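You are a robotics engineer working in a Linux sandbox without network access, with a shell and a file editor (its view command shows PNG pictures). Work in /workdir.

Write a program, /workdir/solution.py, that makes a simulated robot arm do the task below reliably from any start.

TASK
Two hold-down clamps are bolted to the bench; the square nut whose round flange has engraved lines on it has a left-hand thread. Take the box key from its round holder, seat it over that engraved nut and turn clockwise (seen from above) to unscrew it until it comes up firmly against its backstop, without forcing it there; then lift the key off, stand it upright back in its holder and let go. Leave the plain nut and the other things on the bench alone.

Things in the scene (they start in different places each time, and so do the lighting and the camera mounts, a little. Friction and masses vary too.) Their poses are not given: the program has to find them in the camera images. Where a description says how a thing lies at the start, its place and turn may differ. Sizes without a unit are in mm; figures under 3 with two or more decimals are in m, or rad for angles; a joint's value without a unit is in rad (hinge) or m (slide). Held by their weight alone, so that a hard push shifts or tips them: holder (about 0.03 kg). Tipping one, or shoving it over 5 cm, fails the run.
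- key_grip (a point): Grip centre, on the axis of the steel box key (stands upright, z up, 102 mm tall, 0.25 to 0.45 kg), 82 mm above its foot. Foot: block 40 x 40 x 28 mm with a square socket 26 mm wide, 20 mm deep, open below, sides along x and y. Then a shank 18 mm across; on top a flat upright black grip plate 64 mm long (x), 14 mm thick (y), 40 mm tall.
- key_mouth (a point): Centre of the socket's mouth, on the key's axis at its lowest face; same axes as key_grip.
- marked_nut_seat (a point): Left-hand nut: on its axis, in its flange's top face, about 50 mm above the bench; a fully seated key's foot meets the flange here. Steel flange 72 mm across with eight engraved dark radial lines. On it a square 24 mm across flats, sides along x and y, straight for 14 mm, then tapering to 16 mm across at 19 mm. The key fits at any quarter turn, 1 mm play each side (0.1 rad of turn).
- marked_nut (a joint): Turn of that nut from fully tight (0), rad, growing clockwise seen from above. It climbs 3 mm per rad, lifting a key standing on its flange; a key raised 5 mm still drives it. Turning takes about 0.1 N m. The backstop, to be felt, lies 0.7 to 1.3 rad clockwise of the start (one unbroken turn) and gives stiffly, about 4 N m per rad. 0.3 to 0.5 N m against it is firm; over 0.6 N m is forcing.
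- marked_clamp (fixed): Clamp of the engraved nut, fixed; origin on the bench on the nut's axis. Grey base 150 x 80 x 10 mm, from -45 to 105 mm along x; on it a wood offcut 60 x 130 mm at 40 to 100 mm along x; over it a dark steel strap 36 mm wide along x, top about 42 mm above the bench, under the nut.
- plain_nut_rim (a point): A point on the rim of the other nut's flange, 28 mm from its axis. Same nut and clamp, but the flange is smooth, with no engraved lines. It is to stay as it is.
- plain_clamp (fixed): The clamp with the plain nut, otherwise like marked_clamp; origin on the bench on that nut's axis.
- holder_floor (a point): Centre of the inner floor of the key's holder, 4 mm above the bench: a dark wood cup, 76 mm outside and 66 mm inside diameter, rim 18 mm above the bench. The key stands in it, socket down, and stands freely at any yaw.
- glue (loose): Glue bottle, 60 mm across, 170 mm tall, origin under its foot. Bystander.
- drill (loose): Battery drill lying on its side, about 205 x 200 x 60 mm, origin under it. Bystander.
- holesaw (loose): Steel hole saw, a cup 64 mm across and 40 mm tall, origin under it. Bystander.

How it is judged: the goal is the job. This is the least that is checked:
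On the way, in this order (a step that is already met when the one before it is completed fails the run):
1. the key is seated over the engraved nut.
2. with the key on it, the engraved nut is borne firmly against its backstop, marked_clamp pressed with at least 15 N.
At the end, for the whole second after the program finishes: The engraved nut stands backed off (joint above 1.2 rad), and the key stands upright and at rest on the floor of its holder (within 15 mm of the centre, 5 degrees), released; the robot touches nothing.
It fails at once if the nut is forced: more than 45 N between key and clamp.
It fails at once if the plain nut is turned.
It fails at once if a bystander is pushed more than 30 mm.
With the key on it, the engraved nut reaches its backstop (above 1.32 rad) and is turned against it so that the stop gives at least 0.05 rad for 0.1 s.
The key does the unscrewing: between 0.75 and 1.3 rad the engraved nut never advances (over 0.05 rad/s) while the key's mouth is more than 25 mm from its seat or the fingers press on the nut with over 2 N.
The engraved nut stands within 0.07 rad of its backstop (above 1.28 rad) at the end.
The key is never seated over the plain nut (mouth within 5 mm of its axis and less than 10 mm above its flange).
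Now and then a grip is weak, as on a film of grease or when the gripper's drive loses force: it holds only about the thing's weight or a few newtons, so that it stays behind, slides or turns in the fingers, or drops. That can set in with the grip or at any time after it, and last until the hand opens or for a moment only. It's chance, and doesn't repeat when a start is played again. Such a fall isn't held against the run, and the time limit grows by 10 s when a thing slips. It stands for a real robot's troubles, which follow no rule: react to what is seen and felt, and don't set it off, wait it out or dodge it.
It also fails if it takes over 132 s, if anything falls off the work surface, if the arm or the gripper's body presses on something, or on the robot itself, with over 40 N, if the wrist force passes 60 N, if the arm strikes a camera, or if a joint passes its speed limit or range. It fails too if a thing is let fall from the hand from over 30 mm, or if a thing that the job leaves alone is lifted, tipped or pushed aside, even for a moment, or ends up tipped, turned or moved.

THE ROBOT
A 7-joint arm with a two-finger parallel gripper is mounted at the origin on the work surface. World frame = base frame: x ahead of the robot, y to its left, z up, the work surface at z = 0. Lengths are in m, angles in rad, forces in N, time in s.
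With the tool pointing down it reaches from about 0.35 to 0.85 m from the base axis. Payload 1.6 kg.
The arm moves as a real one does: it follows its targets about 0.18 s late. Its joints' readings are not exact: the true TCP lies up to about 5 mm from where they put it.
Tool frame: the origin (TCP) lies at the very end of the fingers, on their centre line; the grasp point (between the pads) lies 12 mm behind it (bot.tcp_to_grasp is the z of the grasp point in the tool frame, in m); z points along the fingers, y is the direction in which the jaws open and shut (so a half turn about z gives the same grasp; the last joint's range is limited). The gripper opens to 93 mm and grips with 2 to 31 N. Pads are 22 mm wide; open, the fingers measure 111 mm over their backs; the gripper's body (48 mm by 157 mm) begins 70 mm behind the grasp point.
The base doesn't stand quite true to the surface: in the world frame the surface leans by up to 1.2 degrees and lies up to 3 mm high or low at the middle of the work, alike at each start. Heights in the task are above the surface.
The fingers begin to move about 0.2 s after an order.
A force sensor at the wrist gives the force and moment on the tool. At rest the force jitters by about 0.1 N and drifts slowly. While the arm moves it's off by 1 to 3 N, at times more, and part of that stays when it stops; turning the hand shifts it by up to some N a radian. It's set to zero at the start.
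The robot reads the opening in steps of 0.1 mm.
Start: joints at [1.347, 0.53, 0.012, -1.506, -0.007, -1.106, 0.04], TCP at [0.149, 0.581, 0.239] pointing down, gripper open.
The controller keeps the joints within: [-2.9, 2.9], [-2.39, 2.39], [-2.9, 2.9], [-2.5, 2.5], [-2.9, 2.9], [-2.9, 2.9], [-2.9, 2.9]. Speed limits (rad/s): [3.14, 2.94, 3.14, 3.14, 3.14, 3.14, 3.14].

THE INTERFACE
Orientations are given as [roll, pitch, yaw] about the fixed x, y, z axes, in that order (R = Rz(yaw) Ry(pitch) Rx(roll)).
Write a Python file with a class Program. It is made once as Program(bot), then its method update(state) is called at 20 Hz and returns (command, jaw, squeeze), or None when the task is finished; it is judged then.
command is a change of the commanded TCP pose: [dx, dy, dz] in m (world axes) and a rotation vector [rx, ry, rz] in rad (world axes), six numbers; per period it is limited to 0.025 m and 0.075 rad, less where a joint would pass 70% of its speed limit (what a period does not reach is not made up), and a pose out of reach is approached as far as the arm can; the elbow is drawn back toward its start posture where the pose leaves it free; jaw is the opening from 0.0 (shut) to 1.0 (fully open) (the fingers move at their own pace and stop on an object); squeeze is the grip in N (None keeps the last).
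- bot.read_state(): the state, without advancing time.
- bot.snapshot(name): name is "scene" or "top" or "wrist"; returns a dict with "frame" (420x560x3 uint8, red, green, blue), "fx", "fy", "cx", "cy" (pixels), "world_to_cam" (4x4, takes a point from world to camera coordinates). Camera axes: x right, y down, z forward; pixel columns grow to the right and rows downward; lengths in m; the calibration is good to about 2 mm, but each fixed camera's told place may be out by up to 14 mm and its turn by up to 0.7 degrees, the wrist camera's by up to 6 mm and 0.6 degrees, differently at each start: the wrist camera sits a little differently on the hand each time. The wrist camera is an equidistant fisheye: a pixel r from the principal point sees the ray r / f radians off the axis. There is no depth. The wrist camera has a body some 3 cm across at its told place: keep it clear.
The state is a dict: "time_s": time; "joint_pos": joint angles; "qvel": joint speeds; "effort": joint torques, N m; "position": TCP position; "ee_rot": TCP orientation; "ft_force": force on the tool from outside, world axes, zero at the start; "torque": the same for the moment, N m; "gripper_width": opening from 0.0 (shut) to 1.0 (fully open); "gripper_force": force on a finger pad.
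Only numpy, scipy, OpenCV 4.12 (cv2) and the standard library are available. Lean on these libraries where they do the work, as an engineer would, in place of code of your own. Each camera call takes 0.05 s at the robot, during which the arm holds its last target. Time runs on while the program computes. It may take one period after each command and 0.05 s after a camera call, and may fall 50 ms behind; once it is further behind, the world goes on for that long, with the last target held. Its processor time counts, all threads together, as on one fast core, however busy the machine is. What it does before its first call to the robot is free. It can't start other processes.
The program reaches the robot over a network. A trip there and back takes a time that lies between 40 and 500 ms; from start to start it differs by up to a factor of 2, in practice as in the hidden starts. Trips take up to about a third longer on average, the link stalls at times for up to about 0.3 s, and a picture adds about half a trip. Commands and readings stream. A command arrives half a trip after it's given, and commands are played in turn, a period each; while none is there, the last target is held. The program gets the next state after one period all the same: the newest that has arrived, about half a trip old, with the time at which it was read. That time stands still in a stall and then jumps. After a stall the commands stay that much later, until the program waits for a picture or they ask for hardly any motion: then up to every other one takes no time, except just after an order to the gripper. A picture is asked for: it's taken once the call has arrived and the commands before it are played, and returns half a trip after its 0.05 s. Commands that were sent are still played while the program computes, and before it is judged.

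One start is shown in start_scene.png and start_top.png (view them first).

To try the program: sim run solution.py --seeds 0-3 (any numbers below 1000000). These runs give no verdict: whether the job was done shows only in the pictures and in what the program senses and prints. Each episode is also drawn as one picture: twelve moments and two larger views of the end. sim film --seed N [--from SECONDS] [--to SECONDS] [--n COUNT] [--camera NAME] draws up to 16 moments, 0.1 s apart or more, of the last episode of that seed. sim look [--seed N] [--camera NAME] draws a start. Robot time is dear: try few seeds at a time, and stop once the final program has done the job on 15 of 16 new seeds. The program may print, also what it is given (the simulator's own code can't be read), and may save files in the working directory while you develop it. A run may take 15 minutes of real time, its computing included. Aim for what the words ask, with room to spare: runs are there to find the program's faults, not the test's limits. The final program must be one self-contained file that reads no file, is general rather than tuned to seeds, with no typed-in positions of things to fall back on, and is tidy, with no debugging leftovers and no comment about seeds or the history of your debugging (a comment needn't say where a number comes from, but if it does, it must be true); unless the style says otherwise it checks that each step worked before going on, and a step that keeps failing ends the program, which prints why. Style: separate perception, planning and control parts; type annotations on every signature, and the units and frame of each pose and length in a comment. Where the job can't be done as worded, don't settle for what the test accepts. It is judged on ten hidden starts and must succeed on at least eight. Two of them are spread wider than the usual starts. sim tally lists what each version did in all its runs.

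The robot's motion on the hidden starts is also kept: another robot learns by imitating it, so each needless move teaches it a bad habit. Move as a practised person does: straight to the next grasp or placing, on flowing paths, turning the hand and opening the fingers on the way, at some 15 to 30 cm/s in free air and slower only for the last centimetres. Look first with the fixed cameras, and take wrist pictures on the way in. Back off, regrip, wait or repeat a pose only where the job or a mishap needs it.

View /workdir/start_scene.png

View /workdir/start_top.png

```bash
cd /workdir; ls -la; sim --help; sim run --help; sim look --help; sim film --help; nproc; python3 -V
```

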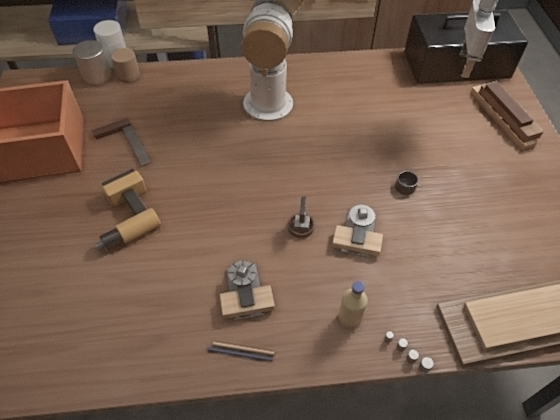

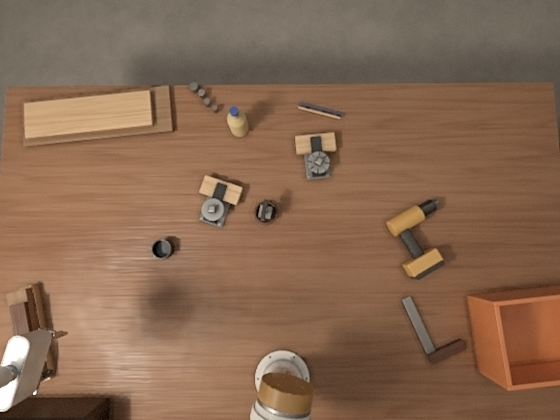

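```text
total 588
drwxr-xr-x  3 agent agent   4096 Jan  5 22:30 .
drwxr-xr-x 23 root  root    4096 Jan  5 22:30 ..
drwxr-xr-x  2 agent agent   4096 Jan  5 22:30 pics
-rw-r--r--  1 agent agent 301032 Jan  1  1970 start_scene.png
-rw-r--r--  1 agent agent 282801 Jan  1  1970 start_top.png
usage: sim [-h] {run,look,film,tally} ...

positional arguments:
  {run,look,film,tally}

options:
  -h, --help            show this help message and exit
usage: sim run [-h] [--seeds SEEDS] [--film] program

positional arguments:
  program

options:
  -h, --help     show this help message and exit
  --seeds SEEDS
  --film
usage: sim look [-h] [--seed SEED] [--camera CAMERA]

options:
  -h, --help       show this help message and exit
  --seed SEED
  --camera CAMERA
usage: sim film [-h] [--seed SEED] [--from START] [--to STOP] [--n N]
                [--camera CAMERA]

options:
  -h, --help       show this help message and exit
  --seed SEED
  --from START
  --to STOP
  --n N
  --camera CAMERA
4
Python 3.13.15
```

```bash
cd /workdir; for s in 1 2 3; do sim look --seed $s; done; sim look --seed 1 --camera wrist; ls -la pics; python3 -c "import cv2,scipy,numpy;print(cv2.__version__,scipy.__version__,numpy.__version__)"; python3 -c "import matplotlib"; sim tally
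```

```text
picture: /workdir/pics/look_1.png
picture: /workdir/pics/look_2.png
picture: /workdir/pics/look_3.png
picture: /workdir/pics/look_4.png
total 1184
drwxr-xr-x 2 agent agent   4096 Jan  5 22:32 .
drwxr-xr-x 3 agent agent   4096 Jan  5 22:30 ..
-rw-r--r-- 1 agent agent 305480 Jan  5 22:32 look_1.png
-rw-r--r-- 1 agent agent 301947 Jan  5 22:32 look_2.png
-rw-r--r-- 1 agent agent 300300 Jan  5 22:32 look_3.png
-rw-r--r-- 1 agent agent 287981 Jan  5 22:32 look_4.png
4.12.0 1.16.1 2.3.5
no runs yet
Traceback (most recent call last):
  File "<string>", line 1, in <module>
    import matplotlib
ModuleNotFoundError: No module named 'matplotlib'
```

```bash
cd /workdir; python3 -c "
import cv2,numpy as np
a=[cv2.imread(f'pics/look_{i}.png') for i in (1,2,3,4)]
print([x.shape for x in a])
cv2.imwrite('/tmp/m.png',np.vstack([np.hstack(a[:2]),np.hstack(a[2:])]))"
```

View /tmp/m.png

```text
[(420, 560, 3), (420, 560, 3), (420, 560, 3), (420, 560, 3)]
```

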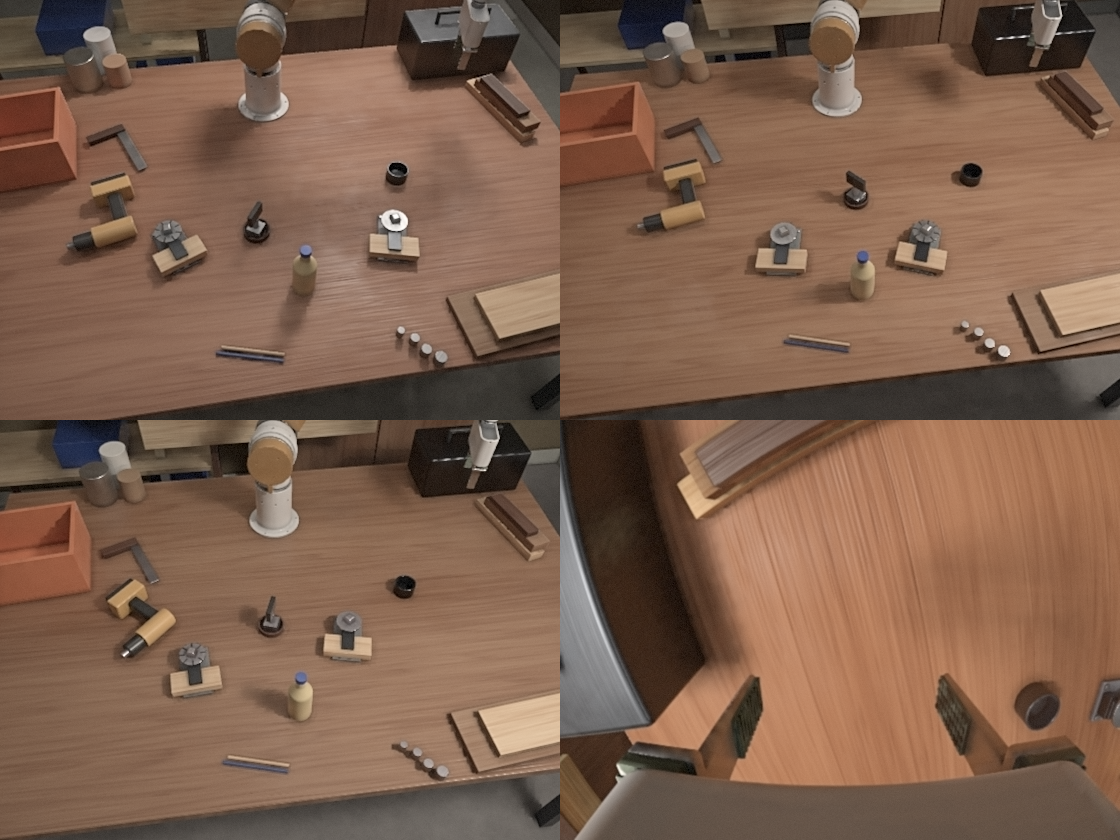

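```bash
mkdir -p /workdir/dev/data; cd /workdir; cat > dev/grab.py <<'E'
import numpy as np, pickle, os, time
class Program:
    def __init__(s,bot):
        s.bot=bot
        d={'state':bot.read_state()}
        for n in('top','scene','wrist'):
            d[n]=bot.snapshot(n); print(n,bot.read_state()['time_s'])
        np.set_printoptions(precision=4,suppress=True)
        for n in('top','scene','wrist'):
            print(n,{k:v for k,v in d[n].items() if k not in('frame','world_to_cam')}); print(np.linalg.inv(d[n]['world_to_cam']))
        print(d['state'],bot.tcp_to_grasp,[a for a in dir(bot) if a[0]!='_'])
        f='dev/data/start_%d.pkl'%(int(d['top']['frame'].sum())%100000); print(f)
        pickle.dump(d,open(f,'wb'))
    def update(s,st): return None
E
time sim run dev/grab.py --seeds 0-1; ls dev/data
```

```text
seed 0: ran (3.2 s)
  peaks (forces smoothed over 0.04 s; joint_speed as a share of its limit): {'wrist_N': 0.02, 'joint_speed': 0.0}
  printed:
    top 0.4167
    scene 1.0917
    wrist 1.7083
    top {'fx': 372.10470646470014, 'fy': 372.10470646470014, 'cx': 280.83523093594374, 'cy': 206.05061065642442}
    [[-0.013  -0.9927  0.1201  0.4069]
     [-0.9999  0.0137  0.0046 -0.034 ]
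     [-0.0062 -0.12   -0.9927  1.2156]
     [ 0.      0.      0.      1.    ]]
    scene {'fx': 499.2564477551027, 'fy': 499.2564477551027, 'cx': 285.0753152098473, 'cy': 213.15812102828173}
    [[ 0.119   0.7966 -0.5927  1.3297]
     [ 0.9928 -0.0852  0.0847 -0.1244]
     [ 0.017  -0.5985 -0.801   1.1754]
     [ 0.      0.      0.      1.    ]]
    wrist {'fx': 325.19226210127806, 'fy': 325.19226210127806, 'cx': 278.53039841989556, 'cy': 206.65723800641786}
    [[ 0.9686 -0.2374 -0.0735  0.1586]
     [-0.2485 -0.9256 -0.2856  0.6607]
     [-0.0002  0.2949 -0.9555  0.3902]
     [ 0.      0.      0.      1.    ]]
    {'time_s': 0.0, 'joint_pos': array([ 1.3472,  0.5299,  0.0119, -1.5062, -0.0066, -1.1061,  0.0404]), 'qvel': array([-0.0014, -0.0008, -0.0014,  0.0001,  0.0004,  0.0019,  0.0004]), 'effort': array([ -0.0362, -31.5872,  -1.3099,   8.537 ,  -0.41  ,  -0.0162,
             0.0071]), 'position': array([0.1488, 0.581 , 0.2383]), 'ee_rot': array([-3.1415,  0.0006,  1.32  ]), 'ft_force': array([0., 0., 0.]), 'torque': array([-0.0014, -0.0009, -0.0021]), 'gripper_force': 0.0, 'gripper_width': 0.9995065436601589} -0.0115 ['MotionError', 'read_state', 'snapshot', 'tcp_to_grasp']
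    dev/data/start_31895.pkl
seed 1: ran (3.86 s)
  peaks (forces smoothed over 0.04 s; joint_speed as a share of its limit): {'wrist_N': 0.02, 'joint_speed': 0.0}
  printed:
    top 0.5417
    scene 1.4583
    wrist 2.2833
    top {'fx': 372.10470646470014, 'fy': 372.10470646470014, 'cx': 280.83523093594374, 'cy': 206.05061065642442}
    [[-0.0198 -0.9913  0.13    0.3795]
     [-0.9997  0.0217  0.0135 -0.0205]
     [-0.0162 -0.1296 -0.9914  1.2304]
     [ 0.      0.      0.      1.    ]]
    scene {'fx': 499.2564477551027, 'fy': 499.2564477551027, 'cx': 285.0753152098473, 'cy': 213.15812102828173}
    [[ 0.1488  0.7868 -0.599   1.3359]
     [ 0.9887 -0.1075  0.1043 -0.1431]
     [ 0.0177 -0.6077 -0.794   1.1292]
     [ 0.      0.      0.      1.    ]]
    wrist {'fx': 325.19226210127806, 'fy': 325.19226210127806, 'cx': 278.53039841989556, 'cy': 206.65723800641786}
    [[ 0.9686 -0.2374 -0.0735  0.1586]
     [-0.2485 -0.9256 -0.2856  0.6607]
     [-0.0002  0.2949 -0.9555  0.3902]
     [ 0.      0.      0.      1.    ]]
    {'time_s': 0.0, 'joint_pos': array([ 1.3472,  0.5299,  0.0119, -1.5062, -0.0066, -1.1061,  0.0404]), 'qvel': array([-0.0012, -0.0002,  0.0013,  0.0013,  0.0006,  0.0008,  0.0008]), 'effort': array([ -0.0352, -31.5795,  -1.3062,   8.5461,  -0.4031,  -0.0132,
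             0.0069]), 'position': array([0.1488, 0.581 , 0.2383]), 'ee_rot': array([-3.1415,  0.0006,  1.32  ]), 'ft_force': array([0., 0., 0.]), 'torque': array([ 0.0021, -0.0048,  0.0014]), 'gripper_force': 0.0, 'gripper_width': 0.9995065436601589} -0.0115 ['MotionError', 'read_state', 'snapshot', 'tcp_to_grasp']
    dev/data/start_67666.pkl
2 run
start_31895.pkl
start_67666.pkl

real	0m5.484s
user	0m0.031s
sys	0m0.019s
```

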